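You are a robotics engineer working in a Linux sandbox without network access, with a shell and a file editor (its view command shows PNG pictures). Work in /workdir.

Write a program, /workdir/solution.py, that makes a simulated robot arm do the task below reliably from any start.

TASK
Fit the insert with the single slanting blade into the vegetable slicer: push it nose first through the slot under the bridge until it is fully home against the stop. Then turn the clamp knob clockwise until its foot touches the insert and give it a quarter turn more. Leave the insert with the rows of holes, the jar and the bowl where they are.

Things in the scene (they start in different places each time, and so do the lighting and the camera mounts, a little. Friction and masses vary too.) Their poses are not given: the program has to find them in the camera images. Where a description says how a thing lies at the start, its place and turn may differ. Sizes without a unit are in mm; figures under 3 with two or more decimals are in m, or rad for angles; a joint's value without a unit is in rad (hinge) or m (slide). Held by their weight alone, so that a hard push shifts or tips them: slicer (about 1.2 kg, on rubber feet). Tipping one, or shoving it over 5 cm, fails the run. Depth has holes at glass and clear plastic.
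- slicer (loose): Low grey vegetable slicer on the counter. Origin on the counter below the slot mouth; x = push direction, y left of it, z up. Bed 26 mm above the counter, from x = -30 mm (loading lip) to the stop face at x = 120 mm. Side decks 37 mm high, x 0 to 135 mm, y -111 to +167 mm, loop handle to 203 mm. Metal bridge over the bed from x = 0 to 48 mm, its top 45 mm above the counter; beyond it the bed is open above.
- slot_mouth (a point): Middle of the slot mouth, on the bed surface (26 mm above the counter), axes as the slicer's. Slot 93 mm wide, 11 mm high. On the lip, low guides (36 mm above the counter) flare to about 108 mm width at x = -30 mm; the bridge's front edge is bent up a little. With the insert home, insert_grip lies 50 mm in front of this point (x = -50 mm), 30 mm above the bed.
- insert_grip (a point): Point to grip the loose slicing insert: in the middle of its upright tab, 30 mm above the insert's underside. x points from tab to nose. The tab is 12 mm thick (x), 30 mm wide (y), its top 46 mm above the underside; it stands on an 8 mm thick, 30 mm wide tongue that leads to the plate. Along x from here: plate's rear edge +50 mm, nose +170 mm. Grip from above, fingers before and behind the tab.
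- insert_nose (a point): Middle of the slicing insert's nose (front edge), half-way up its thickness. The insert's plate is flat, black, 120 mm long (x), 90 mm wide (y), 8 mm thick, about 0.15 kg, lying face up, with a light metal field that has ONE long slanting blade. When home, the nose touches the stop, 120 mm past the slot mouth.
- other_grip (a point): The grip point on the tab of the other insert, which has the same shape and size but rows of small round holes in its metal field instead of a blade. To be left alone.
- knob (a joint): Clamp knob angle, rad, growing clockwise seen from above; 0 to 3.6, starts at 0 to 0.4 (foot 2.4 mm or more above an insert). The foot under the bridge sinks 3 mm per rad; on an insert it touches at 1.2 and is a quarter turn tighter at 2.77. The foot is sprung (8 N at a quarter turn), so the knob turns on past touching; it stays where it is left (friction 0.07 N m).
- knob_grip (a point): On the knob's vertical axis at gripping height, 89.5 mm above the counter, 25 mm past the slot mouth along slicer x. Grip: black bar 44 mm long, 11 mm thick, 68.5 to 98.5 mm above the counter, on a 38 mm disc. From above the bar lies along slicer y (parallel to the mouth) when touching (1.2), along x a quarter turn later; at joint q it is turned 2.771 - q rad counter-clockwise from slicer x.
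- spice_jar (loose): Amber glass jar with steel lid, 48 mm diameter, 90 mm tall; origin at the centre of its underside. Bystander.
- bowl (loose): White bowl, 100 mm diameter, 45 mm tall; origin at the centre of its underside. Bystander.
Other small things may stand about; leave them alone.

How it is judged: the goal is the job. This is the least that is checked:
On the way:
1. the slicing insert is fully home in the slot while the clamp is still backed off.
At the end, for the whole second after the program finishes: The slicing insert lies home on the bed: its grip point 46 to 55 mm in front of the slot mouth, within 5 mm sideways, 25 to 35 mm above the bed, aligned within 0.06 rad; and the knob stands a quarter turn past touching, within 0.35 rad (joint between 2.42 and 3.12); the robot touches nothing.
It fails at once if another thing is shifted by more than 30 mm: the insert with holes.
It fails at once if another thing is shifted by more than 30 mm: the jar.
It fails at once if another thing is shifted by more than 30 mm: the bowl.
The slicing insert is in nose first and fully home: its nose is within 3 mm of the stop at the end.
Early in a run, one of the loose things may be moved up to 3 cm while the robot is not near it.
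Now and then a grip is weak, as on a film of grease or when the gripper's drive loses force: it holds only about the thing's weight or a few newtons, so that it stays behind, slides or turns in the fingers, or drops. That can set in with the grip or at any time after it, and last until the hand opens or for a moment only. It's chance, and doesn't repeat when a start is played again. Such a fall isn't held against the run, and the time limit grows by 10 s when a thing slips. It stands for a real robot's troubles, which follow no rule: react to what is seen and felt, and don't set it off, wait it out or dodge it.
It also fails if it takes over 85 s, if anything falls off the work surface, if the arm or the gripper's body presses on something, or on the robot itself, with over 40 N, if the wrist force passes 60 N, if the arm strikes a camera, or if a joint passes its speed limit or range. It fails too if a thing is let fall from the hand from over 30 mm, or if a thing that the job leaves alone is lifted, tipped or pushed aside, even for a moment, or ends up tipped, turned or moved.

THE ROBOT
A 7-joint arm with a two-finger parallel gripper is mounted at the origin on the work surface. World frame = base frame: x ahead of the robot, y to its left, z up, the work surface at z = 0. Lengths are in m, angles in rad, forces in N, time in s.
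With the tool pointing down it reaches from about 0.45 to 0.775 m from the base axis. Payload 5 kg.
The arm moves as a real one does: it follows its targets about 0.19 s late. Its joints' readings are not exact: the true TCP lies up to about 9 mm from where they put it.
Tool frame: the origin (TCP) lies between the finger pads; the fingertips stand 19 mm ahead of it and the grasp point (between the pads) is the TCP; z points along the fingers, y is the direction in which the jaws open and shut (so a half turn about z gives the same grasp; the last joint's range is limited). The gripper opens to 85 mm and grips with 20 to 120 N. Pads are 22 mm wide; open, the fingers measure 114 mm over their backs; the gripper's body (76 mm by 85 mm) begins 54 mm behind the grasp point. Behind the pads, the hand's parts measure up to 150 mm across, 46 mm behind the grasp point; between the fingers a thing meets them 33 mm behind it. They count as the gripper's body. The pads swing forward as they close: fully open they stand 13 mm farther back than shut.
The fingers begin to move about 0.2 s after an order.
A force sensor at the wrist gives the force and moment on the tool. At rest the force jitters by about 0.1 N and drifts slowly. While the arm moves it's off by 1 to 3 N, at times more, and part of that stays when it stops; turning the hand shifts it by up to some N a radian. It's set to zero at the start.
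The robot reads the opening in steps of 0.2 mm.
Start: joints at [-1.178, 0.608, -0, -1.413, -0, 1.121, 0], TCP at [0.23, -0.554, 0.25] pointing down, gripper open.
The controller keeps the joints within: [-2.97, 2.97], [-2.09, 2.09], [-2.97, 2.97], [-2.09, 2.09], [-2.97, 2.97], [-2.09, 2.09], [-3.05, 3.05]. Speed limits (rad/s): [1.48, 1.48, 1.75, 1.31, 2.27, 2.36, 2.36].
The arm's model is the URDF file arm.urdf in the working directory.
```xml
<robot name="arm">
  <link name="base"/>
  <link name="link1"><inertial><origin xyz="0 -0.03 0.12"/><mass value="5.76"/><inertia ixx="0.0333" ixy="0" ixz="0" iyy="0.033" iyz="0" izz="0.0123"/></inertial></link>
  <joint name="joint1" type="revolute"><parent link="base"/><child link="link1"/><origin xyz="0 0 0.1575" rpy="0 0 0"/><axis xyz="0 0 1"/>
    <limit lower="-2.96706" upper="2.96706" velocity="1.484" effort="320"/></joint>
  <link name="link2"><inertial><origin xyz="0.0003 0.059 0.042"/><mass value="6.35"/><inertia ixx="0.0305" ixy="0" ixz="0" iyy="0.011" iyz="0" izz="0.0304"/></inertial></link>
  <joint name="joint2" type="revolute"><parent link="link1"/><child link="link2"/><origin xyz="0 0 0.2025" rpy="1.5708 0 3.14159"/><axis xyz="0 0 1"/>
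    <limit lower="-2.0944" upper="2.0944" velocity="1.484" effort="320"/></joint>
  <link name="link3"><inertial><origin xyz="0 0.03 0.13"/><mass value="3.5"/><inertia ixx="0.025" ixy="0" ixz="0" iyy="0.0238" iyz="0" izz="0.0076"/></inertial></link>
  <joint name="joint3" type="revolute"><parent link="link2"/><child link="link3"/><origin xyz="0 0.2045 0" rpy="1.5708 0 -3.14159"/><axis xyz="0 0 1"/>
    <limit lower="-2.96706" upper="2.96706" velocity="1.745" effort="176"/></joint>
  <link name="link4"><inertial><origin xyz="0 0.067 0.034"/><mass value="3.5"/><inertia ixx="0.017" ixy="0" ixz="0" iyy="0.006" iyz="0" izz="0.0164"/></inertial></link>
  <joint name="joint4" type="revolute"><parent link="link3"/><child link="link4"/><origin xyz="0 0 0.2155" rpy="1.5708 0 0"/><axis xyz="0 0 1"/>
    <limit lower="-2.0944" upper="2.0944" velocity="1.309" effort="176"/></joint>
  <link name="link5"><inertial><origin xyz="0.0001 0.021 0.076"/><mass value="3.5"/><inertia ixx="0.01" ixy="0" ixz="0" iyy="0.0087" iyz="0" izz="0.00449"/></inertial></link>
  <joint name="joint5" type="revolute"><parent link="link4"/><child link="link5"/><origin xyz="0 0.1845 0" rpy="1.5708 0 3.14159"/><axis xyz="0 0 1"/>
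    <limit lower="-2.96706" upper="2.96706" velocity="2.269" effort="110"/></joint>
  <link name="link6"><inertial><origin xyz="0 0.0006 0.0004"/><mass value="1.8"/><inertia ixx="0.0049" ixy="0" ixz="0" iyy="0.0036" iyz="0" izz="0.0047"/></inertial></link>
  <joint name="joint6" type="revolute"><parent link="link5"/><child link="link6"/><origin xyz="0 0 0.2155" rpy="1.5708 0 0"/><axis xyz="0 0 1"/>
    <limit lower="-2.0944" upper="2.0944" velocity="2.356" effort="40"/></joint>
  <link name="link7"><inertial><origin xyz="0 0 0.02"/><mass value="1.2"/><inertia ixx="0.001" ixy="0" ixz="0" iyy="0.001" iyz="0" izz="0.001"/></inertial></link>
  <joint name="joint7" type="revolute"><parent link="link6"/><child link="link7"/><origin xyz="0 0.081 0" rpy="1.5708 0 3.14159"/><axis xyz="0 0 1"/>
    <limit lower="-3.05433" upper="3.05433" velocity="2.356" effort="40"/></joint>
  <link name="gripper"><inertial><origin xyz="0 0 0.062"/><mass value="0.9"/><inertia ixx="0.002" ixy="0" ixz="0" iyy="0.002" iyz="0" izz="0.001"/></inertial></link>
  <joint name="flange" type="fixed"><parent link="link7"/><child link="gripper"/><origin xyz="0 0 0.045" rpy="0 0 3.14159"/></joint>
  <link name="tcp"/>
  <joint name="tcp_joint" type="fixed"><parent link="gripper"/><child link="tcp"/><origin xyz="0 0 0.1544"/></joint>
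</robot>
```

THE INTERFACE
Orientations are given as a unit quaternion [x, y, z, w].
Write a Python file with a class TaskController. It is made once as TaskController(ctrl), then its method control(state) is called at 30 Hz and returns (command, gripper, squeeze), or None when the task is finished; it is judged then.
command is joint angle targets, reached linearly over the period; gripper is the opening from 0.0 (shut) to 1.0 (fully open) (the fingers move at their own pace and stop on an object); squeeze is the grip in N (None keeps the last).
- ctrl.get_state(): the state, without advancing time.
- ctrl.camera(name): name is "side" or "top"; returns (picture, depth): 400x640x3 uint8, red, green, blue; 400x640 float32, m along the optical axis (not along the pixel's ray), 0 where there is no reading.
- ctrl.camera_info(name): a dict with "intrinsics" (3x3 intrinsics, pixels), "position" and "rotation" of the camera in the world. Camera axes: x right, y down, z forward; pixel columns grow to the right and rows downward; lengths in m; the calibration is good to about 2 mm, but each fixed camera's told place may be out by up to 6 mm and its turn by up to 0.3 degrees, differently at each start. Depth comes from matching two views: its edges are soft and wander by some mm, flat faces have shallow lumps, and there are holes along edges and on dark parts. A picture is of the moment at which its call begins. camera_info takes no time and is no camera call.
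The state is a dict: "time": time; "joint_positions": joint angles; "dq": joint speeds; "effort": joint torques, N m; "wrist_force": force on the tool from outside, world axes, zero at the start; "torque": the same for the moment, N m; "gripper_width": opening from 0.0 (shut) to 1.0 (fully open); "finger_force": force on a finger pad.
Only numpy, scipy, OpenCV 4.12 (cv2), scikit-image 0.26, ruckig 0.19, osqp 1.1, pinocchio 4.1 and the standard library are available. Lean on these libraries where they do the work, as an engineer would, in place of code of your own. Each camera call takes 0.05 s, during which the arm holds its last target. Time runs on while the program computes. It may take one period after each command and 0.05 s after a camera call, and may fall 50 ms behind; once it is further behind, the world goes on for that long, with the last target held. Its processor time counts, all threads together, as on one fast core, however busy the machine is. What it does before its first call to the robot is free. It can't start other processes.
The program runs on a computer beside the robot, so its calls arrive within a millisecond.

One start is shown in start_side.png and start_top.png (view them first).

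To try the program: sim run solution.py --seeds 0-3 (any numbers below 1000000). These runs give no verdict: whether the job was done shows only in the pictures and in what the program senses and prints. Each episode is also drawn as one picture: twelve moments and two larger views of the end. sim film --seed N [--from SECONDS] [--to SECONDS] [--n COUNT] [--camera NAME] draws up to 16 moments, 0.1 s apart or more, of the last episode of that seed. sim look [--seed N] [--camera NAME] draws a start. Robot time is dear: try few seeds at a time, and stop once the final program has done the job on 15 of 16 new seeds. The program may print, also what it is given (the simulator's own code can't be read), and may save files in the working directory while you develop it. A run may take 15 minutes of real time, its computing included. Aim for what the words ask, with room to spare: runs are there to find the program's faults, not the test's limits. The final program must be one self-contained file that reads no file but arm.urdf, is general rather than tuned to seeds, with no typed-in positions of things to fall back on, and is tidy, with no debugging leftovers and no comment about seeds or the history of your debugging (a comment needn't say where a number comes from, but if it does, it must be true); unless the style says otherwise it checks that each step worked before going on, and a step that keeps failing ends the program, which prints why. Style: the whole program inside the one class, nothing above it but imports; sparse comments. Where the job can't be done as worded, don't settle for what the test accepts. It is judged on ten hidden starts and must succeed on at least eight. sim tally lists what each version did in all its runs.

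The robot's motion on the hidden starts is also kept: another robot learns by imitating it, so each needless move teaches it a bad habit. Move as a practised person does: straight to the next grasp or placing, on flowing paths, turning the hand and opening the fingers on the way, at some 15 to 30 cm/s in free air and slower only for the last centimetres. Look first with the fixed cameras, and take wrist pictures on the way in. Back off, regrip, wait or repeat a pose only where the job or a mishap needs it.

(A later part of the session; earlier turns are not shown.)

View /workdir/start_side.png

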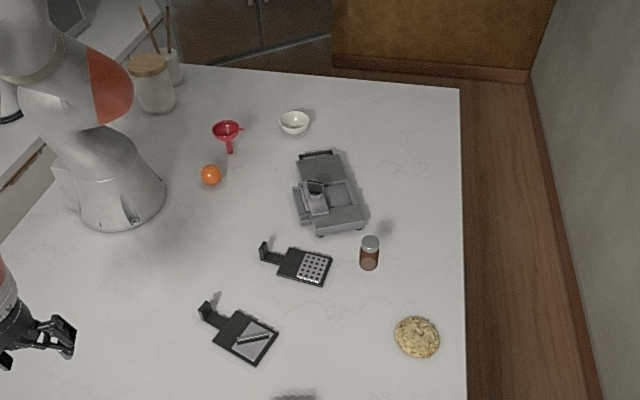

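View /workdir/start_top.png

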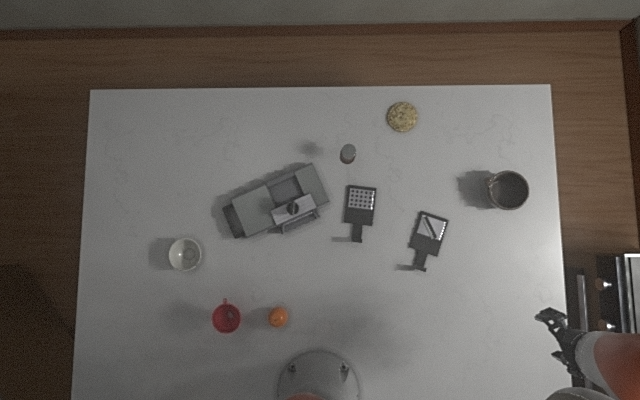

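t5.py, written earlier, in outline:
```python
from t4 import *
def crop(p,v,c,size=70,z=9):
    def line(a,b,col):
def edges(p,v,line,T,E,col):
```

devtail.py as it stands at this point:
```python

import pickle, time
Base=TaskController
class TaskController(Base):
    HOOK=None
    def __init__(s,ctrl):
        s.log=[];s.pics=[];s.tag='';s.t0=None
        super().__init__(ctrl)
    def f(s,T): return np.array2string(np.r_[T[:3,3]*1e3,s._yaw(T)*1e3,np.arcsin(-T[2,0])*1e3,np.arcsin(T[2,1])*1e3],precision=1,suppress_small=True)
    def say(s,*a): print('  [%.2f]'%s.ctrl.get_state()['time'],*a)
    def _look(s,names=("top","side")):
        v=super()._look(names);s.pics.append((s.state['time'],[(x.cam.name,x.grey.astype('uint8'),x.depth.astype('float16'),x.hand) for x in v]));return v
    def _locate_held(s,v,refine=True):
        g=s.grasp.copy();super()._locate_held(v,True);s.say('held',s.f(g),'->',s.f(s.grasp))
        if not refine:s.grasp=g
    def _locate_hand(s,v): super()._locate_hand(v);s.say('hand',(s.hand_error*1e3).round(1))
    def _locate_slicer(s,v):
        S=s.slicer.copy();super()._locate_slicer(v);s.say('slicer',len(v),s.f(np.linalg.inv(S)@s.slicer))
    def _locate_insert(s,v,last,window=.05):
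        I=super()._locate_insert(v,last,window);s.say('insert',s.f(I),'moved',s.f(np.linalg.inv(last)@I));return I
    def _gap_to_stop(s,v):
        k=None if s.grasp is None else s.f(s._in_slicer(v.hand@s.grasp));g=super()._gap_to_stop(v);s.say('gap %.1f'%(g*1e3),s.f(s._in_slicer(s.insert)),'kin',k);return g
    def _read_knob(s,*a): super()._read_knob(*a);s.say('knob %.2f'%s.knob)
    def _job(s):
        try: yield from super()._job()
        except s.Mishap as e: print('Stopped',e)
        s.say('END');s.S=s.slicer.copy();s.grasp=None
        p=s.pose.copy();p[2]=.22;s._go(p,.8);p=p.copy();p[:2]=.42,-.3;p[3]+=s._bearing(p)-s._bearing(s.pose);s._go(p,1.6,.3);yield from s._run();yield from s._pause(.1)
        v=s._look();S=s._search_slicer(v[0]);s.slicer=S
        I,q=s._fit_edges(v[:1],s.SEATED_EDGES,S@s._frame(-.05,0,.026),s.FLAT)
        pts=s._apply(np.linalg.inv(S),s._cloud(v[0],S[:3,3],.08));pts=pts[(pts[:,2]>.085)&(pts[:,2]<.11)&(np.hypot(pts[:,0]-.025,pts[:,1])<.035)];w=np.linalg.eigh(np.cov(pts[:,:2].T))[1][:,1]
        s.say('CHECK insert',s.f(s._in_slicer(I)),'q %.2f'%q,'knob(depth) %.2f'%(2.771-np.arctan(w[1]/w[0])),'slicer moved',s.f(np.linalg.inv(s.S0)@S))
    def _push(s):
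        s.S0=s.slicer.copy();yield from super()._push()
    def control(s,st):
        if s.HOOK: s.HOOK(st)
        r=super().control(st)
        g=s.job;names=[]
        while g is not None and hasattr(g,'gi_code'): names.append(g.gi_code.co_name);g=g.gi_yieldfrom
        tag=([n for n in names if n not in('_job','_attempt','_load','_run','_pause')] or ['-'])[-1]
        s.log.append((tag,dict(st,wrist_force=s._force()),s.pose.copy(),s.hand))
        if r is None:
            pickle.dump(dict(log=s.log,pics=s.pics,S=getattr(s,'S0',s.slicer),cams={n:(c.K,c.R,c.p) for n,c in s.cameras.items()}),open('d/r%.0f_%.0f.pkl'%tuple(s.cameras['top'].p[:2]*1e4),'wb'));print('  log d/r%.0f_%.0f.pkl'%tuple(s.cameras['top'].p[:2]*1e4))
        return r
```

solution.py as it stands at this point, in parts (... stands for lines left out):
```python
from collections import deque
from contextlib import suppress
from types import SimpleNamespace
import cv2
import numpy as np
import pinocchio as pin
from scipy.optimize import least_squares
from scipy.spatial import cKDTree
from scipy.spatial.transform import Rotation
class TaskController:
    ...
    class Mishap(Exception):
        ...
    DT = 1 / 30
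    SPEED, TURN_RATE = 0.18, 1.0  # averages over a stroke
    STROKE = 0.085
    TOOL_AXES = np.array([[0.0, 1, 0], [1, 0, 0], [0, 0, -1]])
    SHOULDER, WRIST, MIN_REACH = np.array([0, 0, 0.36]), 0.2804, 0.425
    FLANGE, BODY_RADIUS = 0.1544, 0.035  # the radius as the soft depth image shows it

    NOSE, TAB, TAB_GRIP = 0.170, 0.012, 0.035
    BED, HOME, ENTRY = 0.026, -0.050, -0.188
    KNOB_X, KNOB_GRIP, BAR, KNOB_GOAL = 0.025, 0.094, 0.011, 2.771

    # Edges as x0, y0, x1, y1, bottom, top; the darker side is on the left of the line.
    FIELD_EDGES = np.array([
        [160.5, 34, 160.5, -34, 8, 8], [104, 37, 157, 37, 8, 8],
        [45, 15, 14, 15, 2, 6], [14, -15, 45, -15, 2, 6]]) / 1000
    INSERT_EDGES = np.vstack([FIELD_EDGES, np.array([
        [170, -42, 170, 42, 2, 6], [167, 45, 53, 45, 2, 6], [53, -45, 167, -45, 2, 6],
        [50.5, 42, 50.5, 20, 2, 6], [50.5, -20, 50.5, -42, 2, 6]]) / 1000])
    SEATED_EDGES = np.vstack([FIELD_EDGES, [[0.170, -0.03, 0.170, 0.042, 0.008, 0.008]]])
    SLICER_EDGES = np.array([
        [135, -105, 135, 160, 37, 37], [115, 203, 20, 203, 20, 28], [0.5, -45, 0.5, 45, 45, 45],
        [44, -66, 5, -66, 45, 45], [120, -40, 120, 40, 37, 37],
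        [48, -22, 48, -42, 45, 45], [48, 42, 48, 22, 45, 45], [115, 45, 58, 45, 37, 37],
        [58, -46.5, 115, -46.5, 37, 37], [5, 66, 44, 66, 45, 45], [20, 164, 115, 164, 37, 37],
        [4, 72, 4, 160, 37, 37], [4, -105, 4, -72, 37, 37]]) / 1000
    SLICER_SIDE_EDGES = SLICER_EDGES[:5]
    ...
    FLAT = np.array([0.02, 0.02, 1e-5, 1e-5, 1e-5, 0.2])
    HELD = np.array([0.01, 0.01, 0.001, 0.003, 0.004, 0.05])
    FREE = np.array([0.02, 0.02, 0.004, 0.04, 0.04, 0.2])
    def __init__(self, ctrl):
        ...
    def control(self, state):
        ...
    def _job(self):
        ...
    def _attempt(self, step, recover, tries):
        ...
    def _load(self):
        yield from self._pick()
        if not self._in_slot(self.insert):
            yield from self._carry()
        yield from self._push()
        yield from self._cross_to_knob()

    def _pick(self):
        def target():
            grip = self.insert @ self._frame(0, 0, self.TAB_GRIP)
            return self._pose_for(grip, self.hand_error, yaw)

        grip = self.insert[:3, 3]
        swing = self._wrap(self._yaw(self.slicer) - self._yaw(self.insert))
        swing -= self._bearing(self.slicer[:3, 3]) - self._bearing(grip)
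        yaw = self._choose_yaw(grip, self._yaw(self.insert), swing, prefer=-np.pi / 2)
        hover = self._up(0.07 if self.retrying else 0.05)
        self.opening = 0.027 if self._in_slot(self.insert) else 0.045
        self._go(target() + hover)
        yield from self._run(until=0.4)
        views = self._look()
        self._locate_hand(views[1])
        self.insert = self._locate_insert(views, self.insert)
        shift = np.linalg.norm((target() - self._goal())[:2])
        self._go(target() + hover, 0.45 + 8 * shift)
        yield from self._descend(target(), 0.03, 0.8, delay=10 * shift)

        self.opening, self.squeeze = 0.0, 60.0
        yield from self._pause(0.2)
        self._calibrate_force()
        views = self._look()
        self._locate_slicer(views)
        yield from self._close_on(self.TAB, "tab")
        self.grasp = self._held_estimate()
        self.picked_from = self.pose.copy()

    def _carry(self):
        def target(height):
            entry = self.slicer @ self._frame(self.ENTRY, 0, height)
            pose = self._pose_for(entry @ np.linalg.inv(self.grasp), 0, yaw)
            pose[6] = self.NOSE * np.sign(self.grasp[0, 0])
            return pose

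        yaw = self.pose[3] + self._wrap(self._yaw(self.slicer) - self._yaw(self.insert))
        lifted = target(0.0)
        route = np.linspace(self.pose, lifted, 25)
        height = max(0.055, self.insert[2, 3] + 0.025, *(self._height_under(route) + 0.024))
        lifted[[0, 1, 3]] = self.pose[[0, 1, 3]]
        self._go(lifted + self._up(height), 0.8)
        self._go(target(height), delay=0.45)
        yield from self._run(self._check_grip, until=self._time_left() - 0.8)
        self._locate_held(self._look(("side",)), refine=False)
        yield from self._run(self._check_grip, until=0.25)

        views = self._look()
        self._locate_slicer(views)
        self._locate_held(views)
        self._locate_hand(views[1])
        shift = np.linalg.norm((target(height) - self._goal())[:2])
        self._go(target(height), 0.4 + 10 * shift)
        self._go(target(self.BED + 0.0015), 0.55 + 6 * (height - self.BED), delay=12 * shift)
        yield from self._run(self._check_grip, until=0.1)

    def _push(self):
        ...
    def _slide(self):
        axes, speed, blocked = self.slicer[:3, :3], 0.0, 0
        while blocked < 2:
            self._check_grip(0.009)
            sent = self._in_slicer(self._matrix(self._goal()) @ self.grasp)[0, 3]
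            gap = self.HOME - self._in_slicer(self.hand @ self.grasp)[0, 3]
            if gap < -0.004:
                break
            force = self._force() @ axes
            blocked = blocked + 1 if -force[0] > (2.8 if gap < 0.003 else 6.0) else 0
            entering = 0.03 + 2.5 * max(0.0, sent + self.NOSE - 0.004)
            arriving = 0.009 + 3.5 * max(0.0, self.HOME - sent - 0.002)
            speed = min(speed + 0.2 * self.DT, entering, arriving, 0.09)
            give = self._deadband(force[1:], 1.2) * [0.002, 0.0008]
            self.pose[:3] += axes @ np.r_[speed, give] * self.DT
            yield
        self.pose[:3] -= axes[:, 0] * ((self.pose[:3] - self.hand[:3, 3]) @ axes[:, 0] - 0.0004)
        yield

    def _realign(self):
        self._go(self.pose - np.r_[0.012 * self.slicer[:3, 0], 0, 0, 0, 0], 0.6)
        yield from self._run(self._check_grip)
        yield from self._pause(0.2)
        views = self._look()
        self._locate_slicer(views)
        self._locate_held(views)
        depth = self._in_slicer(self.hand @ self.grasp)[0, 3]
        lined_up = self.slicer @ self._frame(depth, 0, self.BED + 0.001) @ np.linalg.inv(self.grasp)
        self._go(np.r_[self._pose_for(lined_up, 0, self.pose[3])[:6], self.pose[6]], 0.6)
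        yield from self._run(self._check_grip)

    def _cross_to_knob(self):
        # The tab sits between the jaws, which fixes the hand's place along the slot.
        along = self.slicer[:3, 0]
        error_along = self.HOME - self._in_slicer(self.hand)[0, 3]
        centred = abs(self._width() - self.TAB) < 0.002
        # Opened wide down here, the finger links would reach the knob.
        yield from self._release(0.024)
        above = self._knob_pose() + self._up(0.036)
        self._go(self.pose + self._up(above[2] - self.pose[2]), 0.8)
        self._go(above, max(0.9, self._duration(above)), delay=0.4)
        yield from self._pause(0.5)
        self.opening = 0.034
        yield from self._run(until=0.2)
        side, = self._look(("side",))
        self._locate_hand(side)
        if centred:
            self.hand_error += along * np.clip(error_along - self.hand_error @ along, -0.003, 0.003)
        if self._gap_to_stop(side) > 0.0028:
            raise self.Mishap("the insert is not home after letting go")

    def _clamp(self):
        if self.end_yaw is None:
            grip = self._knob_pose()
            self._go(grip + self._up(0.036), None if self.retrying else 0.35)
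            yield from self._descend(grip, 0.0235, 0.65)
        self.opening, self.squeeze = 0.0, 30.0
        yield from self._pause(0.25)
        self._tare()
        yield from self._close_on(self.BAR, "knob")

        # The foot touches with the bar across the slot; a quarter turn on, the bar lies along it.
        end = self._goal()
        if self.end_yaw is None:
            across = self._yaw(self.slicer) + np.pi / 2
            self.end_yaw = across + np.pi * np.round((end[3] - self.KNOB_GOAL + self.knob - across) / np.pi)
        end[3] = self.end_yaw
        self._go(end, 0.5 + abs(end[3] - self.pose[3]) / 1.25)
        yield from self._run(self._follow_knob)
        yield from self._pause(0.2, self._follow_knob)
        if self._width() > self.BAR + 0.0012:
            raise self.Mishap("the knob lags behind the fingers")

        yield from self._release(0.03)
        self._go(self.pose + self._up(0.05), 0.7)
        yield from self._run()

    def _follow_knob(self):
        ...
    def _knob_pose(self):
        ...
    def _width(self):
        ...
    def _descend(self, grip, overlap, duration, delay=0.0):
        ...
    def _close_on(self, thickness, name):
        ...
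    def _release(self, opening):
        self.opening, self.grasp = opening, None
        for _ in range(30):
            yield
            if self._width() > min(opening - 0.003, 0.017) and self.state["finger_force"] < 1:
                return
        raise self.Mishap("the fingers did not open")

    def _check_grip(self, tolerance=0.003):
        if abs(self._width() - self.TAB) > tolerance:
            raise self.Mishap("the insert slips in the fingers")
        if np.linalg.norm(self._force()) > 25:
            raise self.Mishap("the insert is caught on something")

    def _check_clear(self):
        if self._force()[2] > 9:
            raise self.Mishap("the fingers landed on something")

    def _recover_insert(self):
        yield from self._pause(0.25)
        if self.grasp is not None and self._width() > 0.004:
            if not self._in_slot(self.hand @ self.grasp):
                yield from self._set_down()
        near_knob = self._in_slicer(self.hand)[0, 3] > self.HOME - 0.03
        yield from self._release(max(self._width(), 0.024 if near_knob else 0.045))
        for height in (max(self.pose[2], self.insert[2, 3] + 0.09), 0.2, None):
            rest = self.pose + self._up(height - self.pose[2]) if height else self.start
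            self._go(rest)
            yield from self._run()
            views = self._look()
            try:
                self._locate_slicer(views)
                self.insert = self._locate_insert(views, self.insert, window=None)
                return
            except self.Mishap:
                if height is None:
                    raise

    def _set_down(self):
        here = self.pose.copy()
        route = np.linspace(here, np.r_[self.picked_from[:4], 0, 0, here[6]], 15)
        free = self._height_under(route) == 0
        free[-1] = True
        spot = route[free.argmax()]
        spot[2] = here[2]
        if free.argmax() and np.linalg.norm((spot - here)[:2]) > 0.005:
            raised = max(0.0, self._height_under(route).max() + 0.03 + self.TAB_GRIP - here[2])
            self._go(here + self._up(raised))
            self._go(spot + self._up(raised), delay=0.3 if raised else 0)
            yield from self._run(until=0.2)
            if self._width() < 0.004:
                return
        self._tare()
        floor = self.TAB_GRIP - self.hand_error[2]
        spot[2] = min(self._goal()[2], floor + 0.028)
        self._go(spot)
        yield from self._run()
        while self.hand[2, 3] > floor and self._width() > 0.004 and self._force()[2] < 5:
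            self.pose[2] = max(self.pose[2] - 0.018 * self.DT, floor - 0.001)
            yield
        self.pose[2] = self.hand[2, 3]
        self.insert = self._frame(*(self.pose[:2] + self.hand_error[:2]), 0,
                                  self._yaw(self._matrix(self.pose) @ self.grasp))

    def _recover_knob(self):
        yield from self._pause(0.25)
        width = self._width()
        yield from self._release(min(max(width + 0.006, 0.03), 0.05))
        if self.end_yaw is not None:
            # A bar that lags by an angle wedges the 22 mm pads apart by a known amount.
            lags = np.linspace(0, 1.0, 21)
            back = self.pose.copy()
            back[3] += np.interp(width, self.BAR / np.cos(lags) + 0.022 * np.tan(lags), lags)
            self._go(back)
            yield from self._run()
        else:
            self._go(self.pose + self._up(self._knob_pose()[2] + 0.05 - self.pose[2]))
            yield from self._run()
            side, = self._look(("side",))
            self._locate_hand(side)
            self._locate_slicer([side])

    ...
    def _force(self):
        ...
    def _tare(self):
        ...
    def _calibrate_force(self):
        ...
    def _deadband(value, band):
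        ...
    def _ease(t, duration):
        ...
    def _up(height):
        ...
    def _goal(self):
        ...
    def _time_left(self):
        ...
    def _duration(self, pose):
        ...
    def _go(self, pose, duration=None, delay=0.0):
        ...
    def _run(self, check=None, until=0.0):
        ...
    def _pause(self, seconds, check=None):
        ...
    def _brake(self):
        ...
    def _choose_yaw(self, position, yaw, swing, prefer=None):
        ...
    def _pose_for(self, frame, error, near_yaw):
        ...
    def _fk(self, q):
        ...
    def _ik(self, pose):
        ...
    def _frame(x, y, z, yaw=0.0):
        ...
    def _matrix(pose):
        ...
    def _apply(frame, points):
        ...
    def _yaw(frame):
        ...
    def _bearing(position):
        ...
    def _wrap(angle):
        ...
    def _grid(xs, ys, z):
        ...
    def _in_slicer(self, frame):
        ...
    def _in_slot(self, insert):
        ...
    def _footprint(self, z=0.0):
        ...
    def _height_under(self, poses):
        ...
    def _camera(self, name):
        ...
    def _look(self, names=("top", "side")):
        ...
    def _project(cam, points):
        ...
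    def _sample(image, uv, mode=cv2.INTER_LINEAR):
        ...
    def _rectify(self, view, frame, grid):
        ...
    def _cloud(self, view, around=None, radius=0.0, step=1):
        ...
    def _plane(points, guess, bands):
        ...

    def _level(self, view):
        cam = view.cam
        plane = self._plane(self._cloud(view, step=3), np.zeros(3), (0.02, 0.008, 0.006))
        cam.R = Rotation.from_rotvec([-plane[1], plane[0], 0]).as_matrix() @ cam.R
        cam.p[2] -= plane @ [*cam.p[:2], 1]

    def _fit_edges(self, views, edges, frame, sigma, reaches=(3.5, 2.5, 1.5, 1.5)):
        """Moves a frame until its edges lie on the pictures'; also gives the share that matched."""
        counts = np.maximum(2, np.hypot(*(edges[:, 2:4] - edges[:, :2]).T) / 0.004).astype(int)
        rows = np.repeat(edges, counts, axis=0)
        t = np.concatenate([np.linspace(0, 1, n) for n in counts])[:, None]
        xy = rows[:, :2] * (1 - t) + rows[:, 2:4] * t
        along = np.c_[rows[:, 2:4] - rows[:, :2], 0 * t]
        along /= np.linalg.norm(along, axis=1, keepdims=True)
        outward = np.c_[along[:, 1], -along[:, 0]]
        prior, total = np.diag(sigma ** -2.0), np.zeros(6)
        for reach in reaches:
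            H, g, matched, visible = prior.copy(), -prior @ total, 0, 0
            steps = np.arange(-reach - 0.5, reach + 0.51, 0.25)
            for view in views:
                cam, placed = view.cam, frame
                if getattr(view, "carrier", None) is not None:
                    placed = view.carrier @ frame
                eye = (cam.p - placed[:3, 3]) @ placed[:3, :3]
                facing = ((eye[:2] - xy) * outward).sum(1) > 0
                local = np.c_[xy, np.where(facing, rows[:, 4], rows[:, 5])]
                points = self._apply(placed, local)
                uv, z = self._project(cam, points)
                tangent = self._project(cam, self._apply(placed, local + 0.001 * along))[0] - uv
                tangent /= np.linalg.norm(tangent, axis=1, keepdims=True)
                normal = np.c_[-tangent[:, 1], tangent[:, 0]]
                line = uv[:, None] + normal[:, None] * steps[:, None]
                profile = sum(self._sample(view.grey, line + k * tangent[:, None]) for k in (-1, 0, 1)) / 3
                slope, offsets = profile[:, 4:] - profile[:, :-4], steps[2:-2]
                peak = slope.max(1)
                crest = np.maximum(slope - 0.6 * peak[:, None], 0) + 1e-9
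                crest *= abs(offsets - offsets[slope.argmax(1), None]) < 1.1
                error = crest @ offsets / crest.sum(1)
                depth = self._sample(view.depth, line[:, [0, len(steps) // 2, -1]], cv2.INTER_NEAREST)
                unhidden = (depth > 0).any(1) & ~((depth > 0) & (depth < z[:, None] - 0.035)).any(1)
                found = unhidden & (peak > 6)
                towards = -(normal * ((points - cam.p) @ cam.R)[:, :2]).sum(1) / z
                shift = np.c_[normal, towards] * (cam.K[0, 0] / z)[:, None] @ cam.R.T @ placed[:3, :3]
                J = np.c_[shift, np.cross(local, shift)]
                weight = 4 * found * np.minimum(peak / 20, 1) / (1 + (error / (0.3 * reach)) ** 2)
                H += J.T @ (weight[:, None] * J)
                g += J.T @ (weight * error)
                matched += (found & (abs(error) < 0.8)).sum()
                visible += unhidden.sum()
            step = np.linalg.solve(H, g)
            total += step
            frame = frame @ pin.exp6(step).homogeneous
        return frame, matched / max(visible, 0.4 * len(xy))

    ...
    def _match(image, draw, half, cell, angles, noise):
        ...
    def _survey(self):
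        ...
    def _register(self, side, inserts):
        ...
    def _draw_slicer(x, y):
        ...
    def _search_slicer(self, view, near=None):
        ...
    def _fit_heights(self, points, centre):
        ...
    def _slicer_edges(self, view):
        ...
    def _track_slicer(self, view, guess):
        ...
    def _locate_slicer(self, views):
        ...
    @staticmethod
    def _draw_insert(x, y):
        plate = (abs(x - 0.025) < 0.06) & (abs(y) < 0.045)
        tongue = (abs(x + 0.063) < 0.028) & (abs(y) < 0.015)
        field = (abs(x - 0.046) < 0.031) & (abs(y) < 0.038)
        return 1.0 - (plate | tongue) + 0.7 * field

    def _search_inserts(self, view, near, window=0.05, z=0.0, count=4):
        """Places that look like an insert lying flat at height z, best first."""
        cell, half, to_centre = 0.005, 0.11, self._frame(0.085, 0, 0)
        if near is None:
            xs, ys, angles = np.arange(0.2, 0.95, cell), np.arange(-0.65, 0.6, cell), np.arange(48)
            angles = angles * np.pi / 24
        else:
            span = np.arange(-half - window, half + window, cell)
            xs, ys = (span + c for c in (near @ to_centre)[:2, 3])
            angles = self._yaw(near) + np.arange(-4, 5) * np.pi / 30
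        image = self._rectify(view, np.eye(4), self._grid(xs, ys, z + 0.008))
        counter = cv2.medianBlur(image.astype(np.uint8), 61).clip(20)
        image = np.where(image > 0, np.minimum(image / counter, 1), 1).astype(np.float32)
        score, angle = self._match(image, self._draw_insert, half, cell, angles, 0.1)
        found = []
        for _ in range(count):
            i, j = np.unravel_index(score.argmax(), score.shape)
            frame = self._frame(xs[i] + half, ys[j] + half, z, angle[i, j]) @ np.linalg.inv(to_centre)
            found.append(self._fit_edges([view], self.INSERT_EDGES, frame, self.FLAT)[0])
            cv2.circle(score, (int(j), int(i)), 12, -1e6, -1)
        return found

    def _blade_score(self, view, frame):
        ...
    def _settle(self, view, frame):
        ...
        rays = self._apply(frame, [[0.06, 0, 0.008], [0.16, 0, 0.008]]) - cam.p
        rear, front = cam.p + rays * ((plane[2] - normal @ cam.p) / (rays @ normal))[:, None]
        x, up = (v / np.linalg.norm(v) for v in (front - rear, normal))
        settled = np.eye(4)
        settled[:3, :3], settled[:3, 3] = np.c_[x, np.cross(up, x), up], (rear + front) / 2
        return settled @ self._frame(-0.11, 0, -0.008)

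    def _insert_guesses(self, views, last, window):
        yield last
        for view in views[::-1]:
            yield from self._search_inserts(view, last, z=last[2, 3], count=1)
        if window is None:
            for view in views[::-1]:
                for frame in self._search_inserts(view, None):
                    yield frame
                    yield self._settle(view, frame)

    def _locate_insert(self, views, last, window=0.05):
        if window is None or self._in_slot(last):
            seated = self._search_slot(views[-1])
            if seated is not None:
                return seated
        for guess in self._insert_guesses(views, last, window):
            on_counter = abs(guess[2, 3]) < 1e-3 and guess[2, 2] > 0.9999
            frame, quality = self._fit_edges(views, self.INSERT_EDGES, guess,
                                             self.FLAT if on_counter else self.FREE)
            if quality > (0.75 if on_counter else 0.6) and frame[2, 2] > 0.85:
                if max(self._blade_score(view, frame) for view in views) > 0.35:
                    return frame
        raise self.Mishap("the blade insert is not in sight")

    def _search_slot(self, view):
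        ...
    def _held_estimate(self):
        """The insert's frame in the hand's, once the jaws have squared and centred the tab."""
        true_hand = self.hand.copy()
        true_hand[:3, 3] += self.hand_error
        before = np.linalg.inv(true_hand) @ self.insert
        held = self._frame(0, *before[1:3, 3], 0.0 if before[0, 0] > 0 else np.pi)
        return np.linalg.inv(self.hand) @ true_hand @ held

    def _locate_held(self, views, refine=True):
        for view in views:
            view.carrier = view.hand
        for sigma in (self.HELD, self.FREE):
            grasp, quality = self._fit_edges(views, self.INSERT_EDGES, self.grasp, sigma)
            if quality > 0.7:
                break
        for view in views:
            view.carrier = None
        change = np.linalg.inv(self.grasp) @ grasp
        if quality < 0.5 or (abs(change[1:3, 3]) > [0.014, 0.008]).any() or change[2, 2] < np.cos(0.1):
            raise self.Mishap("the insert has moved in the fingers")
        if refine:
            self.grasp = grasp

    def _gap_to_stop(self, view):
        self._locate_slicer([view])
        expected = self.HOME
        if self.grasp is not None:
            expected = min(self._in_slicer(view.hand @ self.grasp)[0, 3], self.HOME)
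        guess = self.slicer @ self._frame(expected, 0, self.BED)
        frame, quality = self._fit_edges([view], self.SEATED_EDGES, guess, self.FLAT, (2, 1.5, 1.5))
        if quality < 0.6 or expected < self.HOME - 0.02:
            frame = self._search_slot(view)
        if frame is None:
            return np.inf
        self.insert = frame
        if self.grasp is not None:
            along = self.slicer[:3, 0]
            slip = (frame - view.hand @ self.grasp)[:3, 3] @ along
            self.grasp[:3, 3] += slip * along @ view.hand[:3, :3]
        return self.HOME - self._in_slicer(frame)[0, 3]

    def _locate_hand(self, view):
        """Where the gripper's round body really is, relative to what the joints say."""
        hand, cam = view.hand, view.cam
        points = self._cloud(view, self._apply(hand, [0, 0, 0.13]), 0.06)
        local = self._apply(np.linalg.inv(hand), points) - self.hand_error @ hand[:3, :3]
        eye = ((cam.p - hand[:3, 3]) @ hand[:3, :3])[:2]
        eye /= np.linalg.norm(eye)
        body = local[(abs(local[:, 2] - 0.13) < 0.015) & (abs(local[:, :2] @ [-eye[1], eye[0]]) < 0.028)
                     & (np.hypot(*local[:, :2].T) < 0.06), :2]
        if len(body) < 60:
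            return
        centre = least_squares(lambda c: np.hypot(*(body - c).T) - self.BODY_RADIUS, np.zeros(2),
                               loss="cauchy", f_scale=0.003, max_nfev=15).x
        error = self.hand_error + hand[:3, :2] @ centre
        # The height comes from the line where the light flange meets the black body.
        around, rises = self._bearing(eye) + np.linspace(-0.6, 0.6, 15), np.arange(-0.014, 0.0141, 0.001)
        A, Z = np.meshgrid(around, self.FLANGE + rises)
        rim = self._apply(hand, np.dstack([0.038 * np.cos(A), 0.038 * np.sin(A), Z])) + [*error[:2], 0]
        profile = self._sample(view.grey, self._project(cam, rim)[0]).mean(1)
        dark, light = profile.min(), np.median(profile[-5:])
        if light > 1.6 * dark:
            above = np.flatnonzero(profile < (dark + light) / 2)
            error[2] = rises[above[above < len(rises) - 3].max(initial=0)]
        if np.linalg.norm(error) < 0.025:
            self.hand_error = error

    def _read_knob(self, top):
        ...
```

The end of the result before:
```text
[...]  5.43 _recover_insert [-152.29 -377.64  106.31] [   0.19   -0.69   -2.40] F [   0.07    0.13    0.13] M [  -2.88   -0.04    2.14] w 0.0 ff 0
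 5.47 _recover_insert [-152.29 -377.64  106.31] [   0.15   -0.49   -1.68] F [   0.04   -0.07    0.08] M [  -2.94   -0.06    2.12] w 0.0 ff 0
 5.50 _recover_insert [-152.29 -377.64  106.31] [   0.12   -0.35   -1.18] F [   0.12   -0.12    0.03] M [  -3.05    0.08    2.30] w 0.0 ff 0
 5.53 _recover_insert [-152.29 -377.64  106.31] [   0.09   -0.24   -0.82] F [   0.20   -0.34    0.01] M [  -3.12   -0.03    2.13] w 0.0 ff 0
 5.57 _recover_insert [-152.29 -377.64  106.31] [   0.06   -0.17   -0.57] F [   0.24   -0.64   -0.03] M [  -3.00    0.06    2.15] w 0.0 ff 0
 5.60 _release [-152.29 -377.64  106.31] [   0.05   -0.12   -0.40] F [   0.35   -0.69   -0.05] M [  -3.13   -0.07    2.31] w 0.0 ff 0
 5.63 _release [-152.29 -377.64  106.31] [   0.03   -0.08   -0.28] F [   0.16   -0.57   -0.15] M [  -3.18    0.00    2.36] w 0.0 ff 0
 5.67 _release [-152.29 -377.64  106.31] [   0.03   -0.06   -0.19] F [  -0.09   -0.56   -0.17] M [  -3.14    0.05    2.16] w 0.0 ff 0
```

```bash
cd /workdir; cat > t10.py <<'E'
from t5 import *
t=[]
for y,i in ((1,1),(2,0)):
    c=C(i);p=TC(c);p._survey();d=pickle.load(open(f'd/y{y}.pkl','rb'));r=[]
    for k in ('hover','closed','up'):
        c.pic=d['pics'][k];v=p._look()[1];p._locate_hand(v);p._locate_hand(v);H=v.hand.copy();H[:2,3]+=p.hand_error[:2];w=c.pic['w']*.0425;print(k,p.hand_error*1e3,w)
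        im,line=crop(p,v,H[:3,3],50,12)
        for s in(-1,1):
            q=[(s*w,-.011),(s*w,.011),(s*(w+.007),.011),(s*(w+.007),-.011)]
            for j in range(4):
                for z,col in((-.019,(0,0,255)),(.0185,(0,255,0))): line(p._apply(H,[*q[j],z]),p._apply(H,[*q[j-1],z]),col)
        r.append(im)
    t.append(np.hstack(r))
cv2.imwrite('a.png',np.vstack(t))
E
python t10.py
```

View /workdir/a.png

```text
hover [-5.3 -0.6  1. ] 0.023374004683840748
closed [-6.5 -0.8  1. ] 0.0055976580796252935
up [-5.3 -2.7  3. ] 0.01913793911007026
hover [1.9 0.3 1. ] 0.023374004683840748
closed [ 1.  -0.1  1. ] 0.0055976580796252935
up [ 2.8 -7.2  2. ] 0.01913793911007026
```

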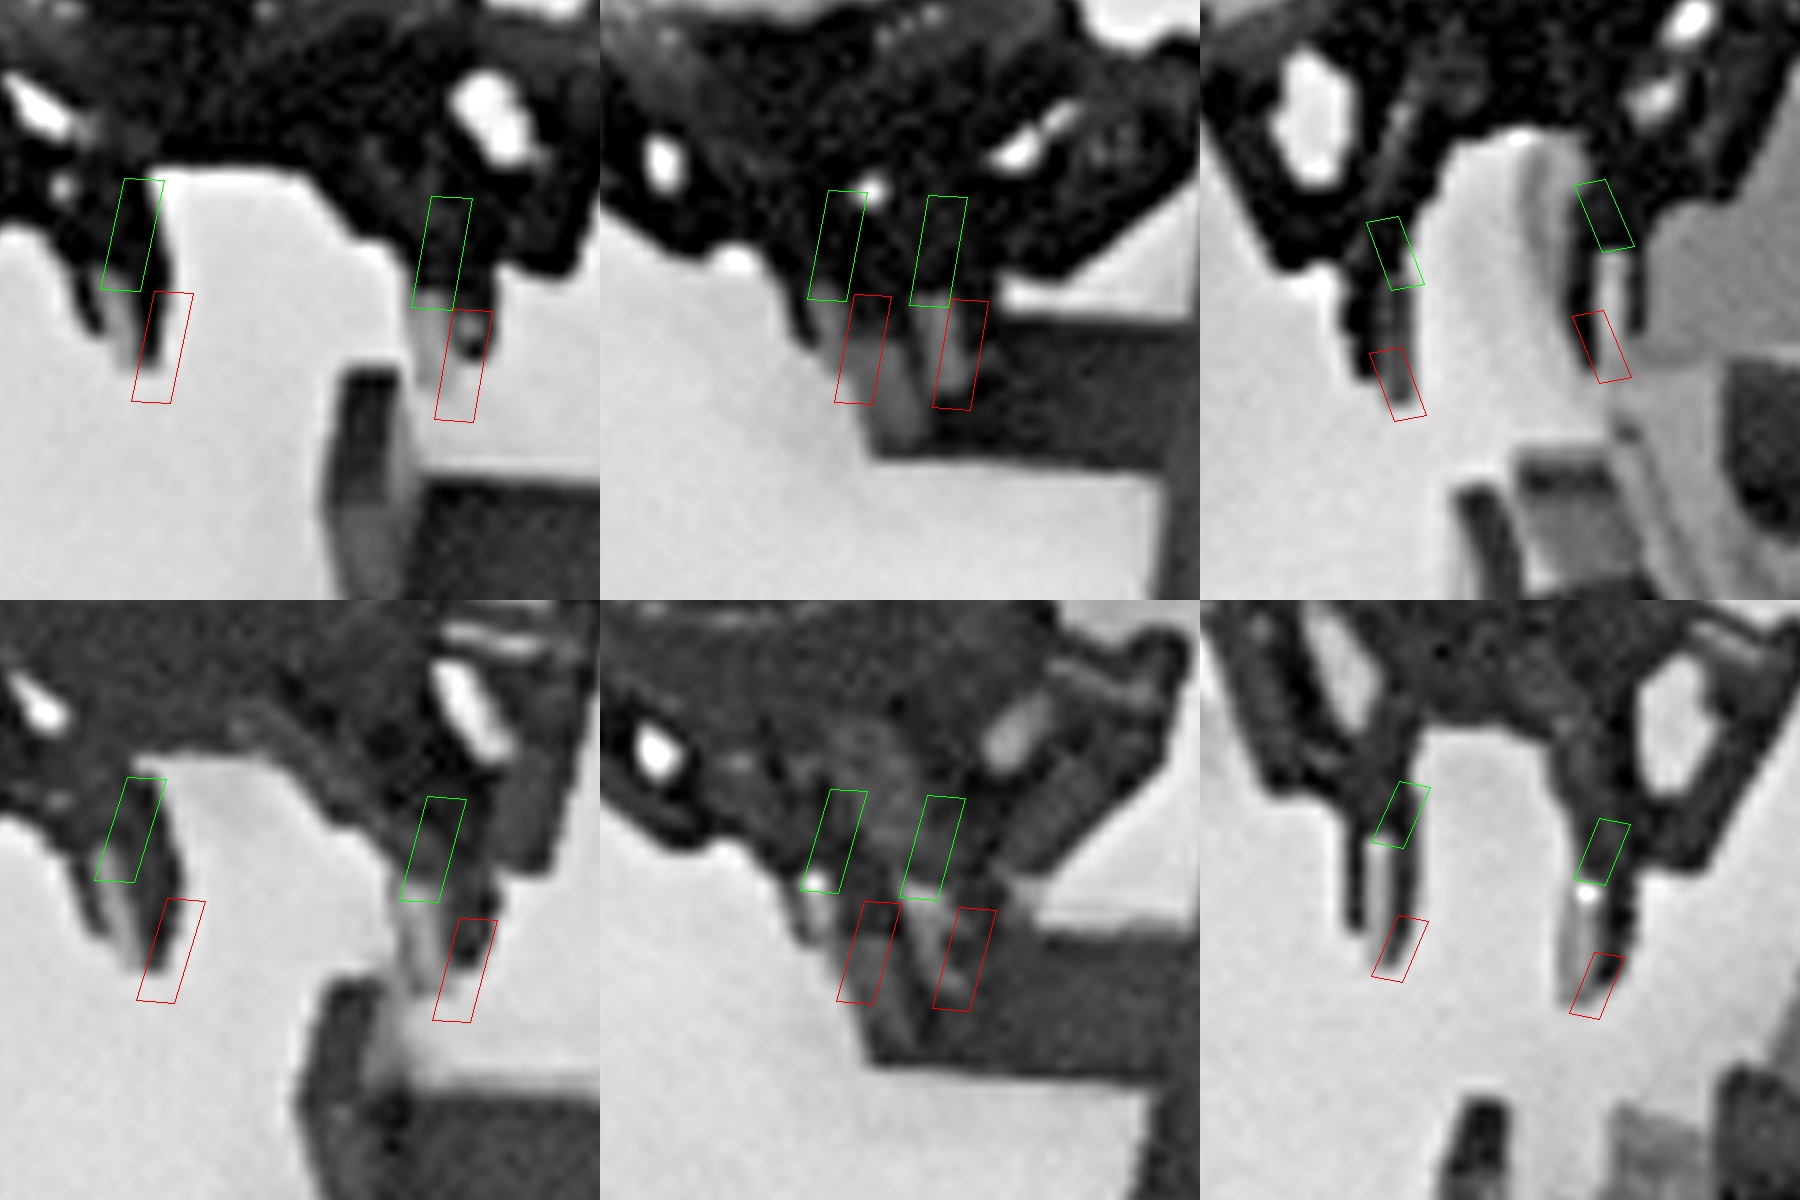

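```bash
cd /workdir; python - <<'E'
s=open('solution.py').read()
def rep(a,b):
    global s
    assert s.count(a)==1,(s.count(a),a); s=s.replace(a,b)
def block(a,b,new):
    global s
    i=s.index(a);j=s.index(b,i) if b else len(s); s=s[:i]+new+s[j:]
rep("0.025, 0.094, 0.011, 2.771","0.025, 0.101, 0.011, 2.771")
rep("0.038 * np.cos(A), 0.038 * np.sin(A)","0.039 * np.cos(A), 0.039 * np.sin(A)")
rep("along, -0.003, 0.003)","along, -0.006, 0.006)")
s=s.replace("self._up(0.036)","self._up(0.03)")
rep("self._descend(grip, 0.0235, 0.65)","self._descend(grip, 0.0165, 0.6)")
rep("self._go(self.pose + self._up(0.05), 0.7)","self._go(self.pose + self._up(0.045), 0.7)")
rep("self._knob_pose()[2] + 0.05 -","self._knob_pose()[2] + 0.04 -")
rep('''        yield from self._pick()
        if not self._in_slot(self.insert):''','''        if self.grasp is None:
            yield from self._pick()
        if not self._in_slot(self.hand @ self.grasp):''')
block("        hover = self._up(0.07","        self.opening, self.squeeze = 0.0, 60.0",'''        self.opening = 0.027 if self._in_slot(self.insert) else 0.045
        away = target() - self.pose
        if np.linalg.norm(away[:2]) < 0.007 and abs(away[3:6]).max() < 0.1:
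            self._go(target())
            self._tare()
            yield from self._run(self._check_clear)
        else:
            hover = self._up(0.07 if self.retrying else 0.05)
            rise = (away + hover)[2]
            if rise > 0.01:
                self._go(self.pose + self._up(rise))
            self._go(target() + hover, delay=0.7 * self._time_left())
            yield from self._run(until=0.4)
            views = self._look()
            self._locate_hand(views[1])
            self.insert = self._locate_insert(views, self.insert)
            shift = np.linalg.norm((target() - self._goal())[:2])
            self._go(target() + hover, 0.45 + 8 * shift)
            yield from self._descend(target(), 0.03, 0.8, delay=10 * shift)

''')
block("        yaw = self.pose[3] + self._wrap(self._yaw(self.slicer) - self._yaw(self.insert))","        self._locate_held(self._look((\"side\",))",'''        held = self._matrix(self.pose) @ self.grasp
        yaw = self.pose[3] + self._wrap(self._yaw(self.slicer) - self._yaw(held))
        route = np.linspace(self.pose, target(0.0), 25)
        height = max(0.055, self.insert[2, 3] + 0.025, *(self._height_under(route) + 0.024))
        self._go(self.pose + self._up(height - held[2, 3]), 0.8)
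        self._go(target(height), delay=0.45 if height > held[2, 3] + 0.01 else 0.0)
        yield from self._run(self._check_grip, until=self._time_left() - 0.8)
''')
rep('''        self._locate_held(self._look(("side",)), refine=False)''','''        self._fit_held(self._look(("side",)), self.grasp)''')
s=s.replace("self._locate_held(views)","self.grasp = self._fit_held(views, self.grasp)")
rep("            self._check_grip(0.009)\n","            self._check_holding(0.009)\n")
rep("0, 0, 0, 0], 0.6)\n        yield from self._run(self._check_grip)","0, 0, 0, 0], 0.6)\n        yield from self._run(self._check_grip)")
block("    def _check_grip","    def _check_clear",'''    def _check_holding(self, tolerance):
        if abs(self._width() - self.TAB) > tolerance:
            raise self.Mishap("the insert slips in the fingers")
        if np.linalg.norm(self._force()) > 25:
            raise self.Mishap("the insert is caught on something")

    def _check_grip(self):
        self._check_holding(0.003)
        if self.state["finger_force"] < 0.4 * self.squeeze:
            raise self.Mishap("the grip on the insert is weak")

''')
rep('''            if self._width() > min(opening - 0.003, 0.017) and self.state["finger_force"] < 1:''','''            if self._width() > opening - 0.007:''')
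block("    def _recover_insert","    def _set_down",'''    def _recover_insert(self):
        yield from self._pause(0.25)
        if self.grasp is not None and self._width() > 0.004 and not self._in_slot(self.hand @ self.grasp):
            if self._can_carry_on():
                return
            yield from self._set_down()
        near_knob = self._in_slicer(self.hand)[0, 3] > self.HOME - 0.03
        yield from self._release(max(self._width(), 0.027 if near_knob else 0.045))
        yield from self._pause(0.15)
        raised = self.pose + self._up(0.2 - self.pose[2])
        for viewpoint in (self.pose, raised, self.start):
            if viewpoint is not self.pose:
                self._go(viewpoint)
                yield from self._run()
            views = self._look()
            with suppress(self.Mishap):
                self._locate_slicer(views)
                self.insert = self._locate_insert(views, self.insert, anywhere=True)
                return
        raise self.Mishap("the blade insert is lost, or no longer lies face up")

    def _can_carry_on(self):
        """Whether the grip is firm again with enough of the tab still in it."""
        views = self._look()
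        for slid in (0.0, 0.007):
            with suppress(self.Mishap):
                self._check_grip()
                grasp = self._fit_held(views, self.grasp @ self._frame(0, 0, -slid))
                if grasp[2, 3] > -self.TAB_GRIP - 0.014:
                    self.grasp = grasp
                    return True
        return False

''')
block("    def _locate_held","    def _gap_to_stop",'''    def _fit_held(self, views, guess):
        for sigma in (self.HELD, self.FREE):
            grasp, quality = self._fit_edges(views, self.INSERT_EDGES, guess, sigma, held=True)
            if quality > 0.7:
                break
        change = np.linalg.inv(guess) @ grasp
        if quality < 0.6 or (abs(change[1:3, 3]) > [0.014, 0.008]).any() or change[2, 2] < np.cos(0.1):
            raise self.Mishap("the insert has moved in the fingers")
        return grasp

''')
rep("reaches=(3.5, 2.5, 1.5, 1.5)):","reaches=(3.5, 2.5, 1.5, 1.5), held=False):")
rep('''                cam, placed = view.cam, frame
                if getattr(view, "carrier", None) is not None:
                    placed = view.carrier @ frame
''','''                cam, placed = view.cam, view.hand @ frame if held else frame
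''')
rep("def _insert_guesses(self, views, last, window):","def _insert_guesses(self, views, last, anywhere):")
rep("        if window is None:\n            for view in views[::-1]:","        if anywhere:\n            for view in views[::-1]:")
rep("def _locate_insert(self, views, last, window=0.05):\n        if window is None or self._in_slot(last):","def _locate_insert(self, views, last, anywhere=False):\n        if anywhere or self._in_slot(last):")
rep("self._insert_guesses(views, last, window)","self._insert_guesses(views, last, anywhere)")
rep("view, near, window=0.05, z=0.0, count=4","view, near, z=0.0, count=4")
rep("np.arange(-half - window, half + window, cell)","np.arange(-half - 0.05, half + 0.05, cell)")
open('solution.py','w').write(s)
s=open('devtail.py').read()
block("    def _locate_held","    def _locate_hand",'''    def _fit_held(s,v,g):
        r=super()._fit_held(v,g);s.say('held',s.f(g),'->',s.f(r));return r
''')
rep("last,window=.05","last,anywhere=False");rep("(v,last,window)","(v,last,anywhere)")
open('devtail.py','w').write(s)
E
cat solution.py devtail.py > dev.py; sim run dev.py --seeds 4-11 | grep -vE "slicer [12] |drawn"
```

```text
seed 4: ran (19.97 s, 0.08 s of it while the program computed)
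  peaks (forces smoothed over 0.04 s; joint_speed as a share of its limit): {'wrist_N': 8.44, 'joint_speed': 0.77}
  printed:
      [0.18] knob 0.40
      [2.52] hand [-6.6 -1.1  1. ]
      [2.52] insert [ 490.8 -200.1    0.  -135.8   -0.    -0. ] moved [ 0.   0.2  0.   1.5 -0.  -0. ]
      [4.80] held [ -6.4  -1.9 -34.2  -0.   -0.    0. ] -> [ -9.7  -1.8 -35.  -14.1   1.7  -2. ]
      [6.53] held [ -6.4  -1.9 -34.2  -0.   -0.    0. ] -> [ -5.6  -4.3 -34.4 -20.4  -0.5  -2.2]
      [6.53] hand [-3.4 -5.7  5. ]
      [10.45] gap 0.4 [-50.4   2.3  26.   -1.3   0.    0. ] kin [-49.5   1.3  28.2   0.1   0.7  -0.1]
      [11.90] hand [-0.1 -7.5  4. ]
      [11.90] gap 0.9 [-50.9   1.6  26.    1.8  -0.    0. ] kin None
    Done: the insert is home and the clamp is tight.
      [16.57] END
      [18.67] CHECK insert [-50.4   1.4  26.  -10.7  -0.    0. ] q 0.90 knob(depth) 2.71 slicer moved [ 1.6  0.6  0.  -3.2 -0.   0. ]
      log d/r4158_-107.pkl
seed 5: ran (21.11 s, 0.12 s of it while the program computed)
  peaks (forces smoothed over 0.04 s; joint_speed as a share of its limit): {'wrist_N': 9.56, 'joint_speed': 0.87}
  printed:
      [0.23] knob 0.01
      [2.89] hand [-3.1 -1.1  2. ]
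      [2.89] insert [ 479.  -116.8    0.  -484.8   -0.    -0. ] moved [22.5 -2.2  0.  -3.8 -0.  -0. ]
      [5.34] held [ -2.2  -2.5 -33.2  -0.   -0.   -0. ] -> [ -6.3  -2.  -34.1 -13.6   1.9  -2.7]
      [7.01] held [ -2.2  -2.5 -33.2  -0.   -0.   -0. ] -> [ -2.8  -3.2 -34.  -14.4   0.6  -1.8]
      [7.01] hand [ 0.3 -5.2  4. ]
      [10.96] gap 1.1 [-51.1   2.2  26.    6.    0.    0. ] kin [-49.    0.5  28.2   0.2   0.8  -0.2]
      [12.71] hand [ 0.8 -5.5  2. ]
      [12.71] gap 1.4 [-51.4   0.9  26.    9.8  -0.    0. ] kin None
    Done: the insert is home and the clamp is tight.
      [17.71] END
      [19.81] CHECK insert [-50.4  -0.9  26.    1.3  -0.    0. ] q 0.92 knob(depth) 2.70 slicer moved [ 0.7 -1.2  0.   8.5 -0.   0. ]
      log d/r4247_142.pkl
seed 6: ran (24.62 s, 0.13 s of it while the program computed)
  peaks (forces smoothed over 0.04 s; joint_speed as a share of its limit): {'wrist_N': 9.93, 'joint_speed': 0.85}
  printed:
      [0.18] knob 0.02
      [3.02] hand [-5.4 -0.2  3. ]
      [3.02] insert [ 483.8  -80.7    0.  -179.6   -0.    -0. ] moved [ 0.   0.4  0.   1.  -0.  -0. ]
    4.7 s: the grip on the insert is weak
      [7.52] insert [ 479.6  -79.5    0.  -189.9   -0.    -0. ] moved [ -4.3   0.4   0.  -10.3  -0.   -0. ]
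      [9.20] held [ -5.3  -1.3 -32.2   0.   -0.    0. ] -> [ -9.3  -0.6 -33.3 -11.1   1.5  -3.7]
      [10.50] held [ -5.3  -1.3 -32.2   0.   -0.    0. ] -> [ -7.6  -2.5 -32.3 -18.5   0.3  -1.3]
      [10.50] hand [-4.7 -2.1  2. ]
      [14.48] gap -0.6 [-49.4   2.   26.   12.4   0.    0. ] kin [-48.6   0.7  28.6   0.1   0.7  -0. ]
      [16.20] hand [-2.7 -1.7  1. ]
      [16.20] gap 0.2 [-50.2   0.5  26.   22.1   0.    0. ] kin None
    Done: the insert is home and the clamp is tight.
      [21.17] END
      [23.27] CHECK insert [-50.3   0.8  26.   -2.4  -0.    0. ] q 0.85 knob(depth) 2.71 slicer moved [ 0.7 -2.   0.   6.2 -0.   0. ]
      log d/r4518_-118.pkl
seed 7: ran (20.82 s, 0.14 s of it while the program computed)
  peaks (forces smoothed over 0.04 s; joint_speed as a share of its limit): {'wrist_N': 8.37, 'joint_speed': 0.87}
  printed:
      [0.19] knob 0.12
      [2.39] hand [-7.4 -2.8  2. ]
      [2.39] insert [ 483.7 -269.9   -0.   407.1    0.    -0. ] moved [-0.  -0.7 -0.   3.9  0.  -0. ]
      [4.67] held [ -8.    0.5 -33.2   0.    0.    0. ] -> [-11.5   0.2 -33.9  -6.9   2.3  -1.8]
      [6.81] held [ -8.    0.5 -33.2   0.    0.    0. ] -> [-10.8  -8.1 -33.3 -17.1   0.9  -2.1]
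      [6.81] hand [-6.  -5.7  4. ]
      [10.86] gap -0.4 [-49.6   3.3  26.   -1.3  -0.    0. ] kin [-48.9   0.9  29.1   0.1   0.6  -0. ]
      [12.47] hand [-6.  -5.2  2. ]
      [12.47] gap 0.1 [-50.1   2.8  26.    1.7  -0.    0. ] kin None
    Done: the insert is home and the clamp is tight.
      [17.38] END
      [19.48] CHECK insert [-50.3   0.5  26.   -9.7  -0.    0. ] q 0.90 knob(depth) 2.82 slicer moved [ 0.5 -1.6  0.   7.3 -0.   0. ]
      log d/r4115_-71.pkl
seed 8: ran (20.42 s, 0.07 s of it while the program computed)
  peaks (forces smoothed over 0.04 s; joint_speed as a share of its limit): {'wrist_N': 12.78, 'joint_speed': 0.83}
  printed:
      [0.17] knob 0.00
      [2.63] hand [-2.8 -4.2  2. ]
      [2.63] insert [ 484.3 -150.5    0.   -65.9   -0.     0. ] moved [16.2  6.   0.   0.3 -0.   0. ]
      [5.05] held [ -2.5  -4.3 -33.2   0.   -0.   -0. ] -> [ -6.3  -4.7 -33.7 -14.2   1.6  -1.3]
      [6.42] held [ -2.5  -4.3 -33.2   0.   -0.   -0. ] -> [ -6.1  -7.  -33.  -15.7   1.2  -0.4]
      [6.42] hand [-1.1 -5.1  2. ]
      [10.30] gap -1.0 [-49.    2.4  26.   -0.5  -0.    0. ] kin [-49.5   0.1  29.    0.1   0.8   0.1]
      [12.02] hand [-0.6 -6.6  2. ]
      [12.02] gap -0.4 [-49.6   2.5  26.   11.   -0.    0. ] kin None
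    Done: the insert is home and the clamp is tight.
      [17.02] END
      [19.12] CHECK insert [-50.5  -0.6  26.   -3.5  -0.    0. ] q 0.92 knob(depth) 2.58 slicer moved [-0.  -3.9  0.  12.  -0.   0. ]
      log d/r4467_108.pkl
seed 9: ran (19.87 s, 0.09 s of it while the program computed)
  peaks (forces smoothed over 0.04 s; joint_speed as a share of its limit): {'wrist_N': 7.66, 'joint_speed': 0.87}
  printed:
      [0.19] knob 0.20
      [2.96] hand [ 0.3 -0.5  3. ]
      [2.96] insert [ 540.9 -122.6    0.   538.7   -0.     0. ] moved [-0.9 23.7  0.   1.8 -0.   0. ]
      [5.44] held [ -0.   -0.5 -32.2   0.    0.    0. ] -> [ -0.8  -0.6 -32.9 -11.7   3.3  -1.9]
      [6.28] held [ -0.   -0.5 -32.2   0.    0.    0. ] -> [ -0.5  -2.8 -32.7 -19.1   1.5  -1.2]
      [6.28] hand [ 2.  -1.8  4. ]
      [10.12] gap -0.4 [-49.6   0.6  26.   17.1   0.    0. ] kin [-50.    1.4  28.5   0.    1.2   0.1]
      [11.64] hand [ 4.1 -4.1  4. ]
      [11.64] gap -0.2 [-49.8   1.2  26.   12.5  -0.    0. ] kin None
    Done: the insert is home and the clamp is tight.
      [16.48] END
      [18.57] CHECK insert [-50.5   0.3  26.  -11.3  -0.    0. ] q 0.90 knob(depth) 2.80 slicer moved [ 1.3  0.2  0.   8.2 -0.   0. ]
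      log d/r4251_17.pkl
seed 10: ran (19.74 s, 0.06 s of it while the program computed)
  peaks (forces smoothed over 0.04 s; joint_speed as a share of its limit): {'wrist_N': 9.2, 'joint_speed': 0.79}
  printed:
      [0.16] knob 0.25
      [2.16] hand [-4.2 -6.4  1. ]
      [2.16] insert [ 417.1 -299.2    0.    95.8   -0.     0. ] moved [ 0.1 -0.3  0.   1.8 -0.   0. ]
      [4.44] held [ -4.7  -5.8 -34.2   0.    0.    0. ] -> [ -6.3  -6.1 -34.5 -13.    1.4  -1. ]
      [6.04] held [ -4.7  -5.8 -34.2   0.    0.    0. ] -> [ -4.4 -10.2 -34.9 -16.2   2.   -0.3]
      [6.04] hand [-1.7 -8.6  4. ]
      [10.06] gap 0.1 [-50.1   1.4  26.    3.2  -0.    0. ] kin [-50.5   0.9  28.3   0.1   0.9   0.1]
      [11.54] hand [-0.  -9.4  3. ]
      [11.54] gap 0.7 [-50.7   1.1  26.    5.4  -0.    0. ] kin None
    Done: the insert is home and the clamp is tight.
      [16.34] END
      [18.44] CHECK insert [-49.6   0.9  26.  -15.   -0.    0. ] q 0.87 knob(depth) 2.76 slicer moved [ 1.  -0.1 -0.   2.9  0.  -0. ]
      log d/r4515_-74.pkl
seed 11: ran (19.78 s)
  peaks (forces smoothed over 0.04 s; joint_speed as a share of its limit): {'wrist_N': 10.19, 'joint_speed': 0.79}
  printed:
      [0.10] knob 0.15
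      [3.13] hand [-7.2 -2.5  4. ]
      [3.13] insert [ 454.9  -42.4    0.  -410.2   -0.     0. ] moved [ 13.2 -17.3   0.    4.8  -0.    0. ]
      [5.58] held [ -5.6  -5.3 -31.2   0.    0.   -0. ] -> [ -8.1  -6.1 -31.7 -11.6   2.7  -2.3]
      [6.05] held [ -5.6  -5.3 -31.2   0.    0.   -0. ] -> [ -8.7  -6.3 -30.9 -14.3   0.6  -1.2]
      [6.05] hand [-6.9 -2.8  3. ]
      [9.93] gap 0.0 [-50.    3.1  26.   10.5  -0.    0. ] kin [-49.6  -1.5  29.8   0.    0.8  -0. ]
      [11.52] hand [-7.3 -2.8  3. ]
      [11.52] gap 0.3 [-50.3   3.5  26.    9.1  -0.    0. ] kin None
    Done: the insert is home and the clamp is tight.
      [16.38] END
      [18.48] CHECK insert [-50.6   1.8  26.   -3.3  -0.    0. ] q 0.90 knob(depth) 2.71 slicer moved [ 0.5 -0.9  0.   2.  -0.   0. ]
      log d/r4217_-58.pkl
8 run
```

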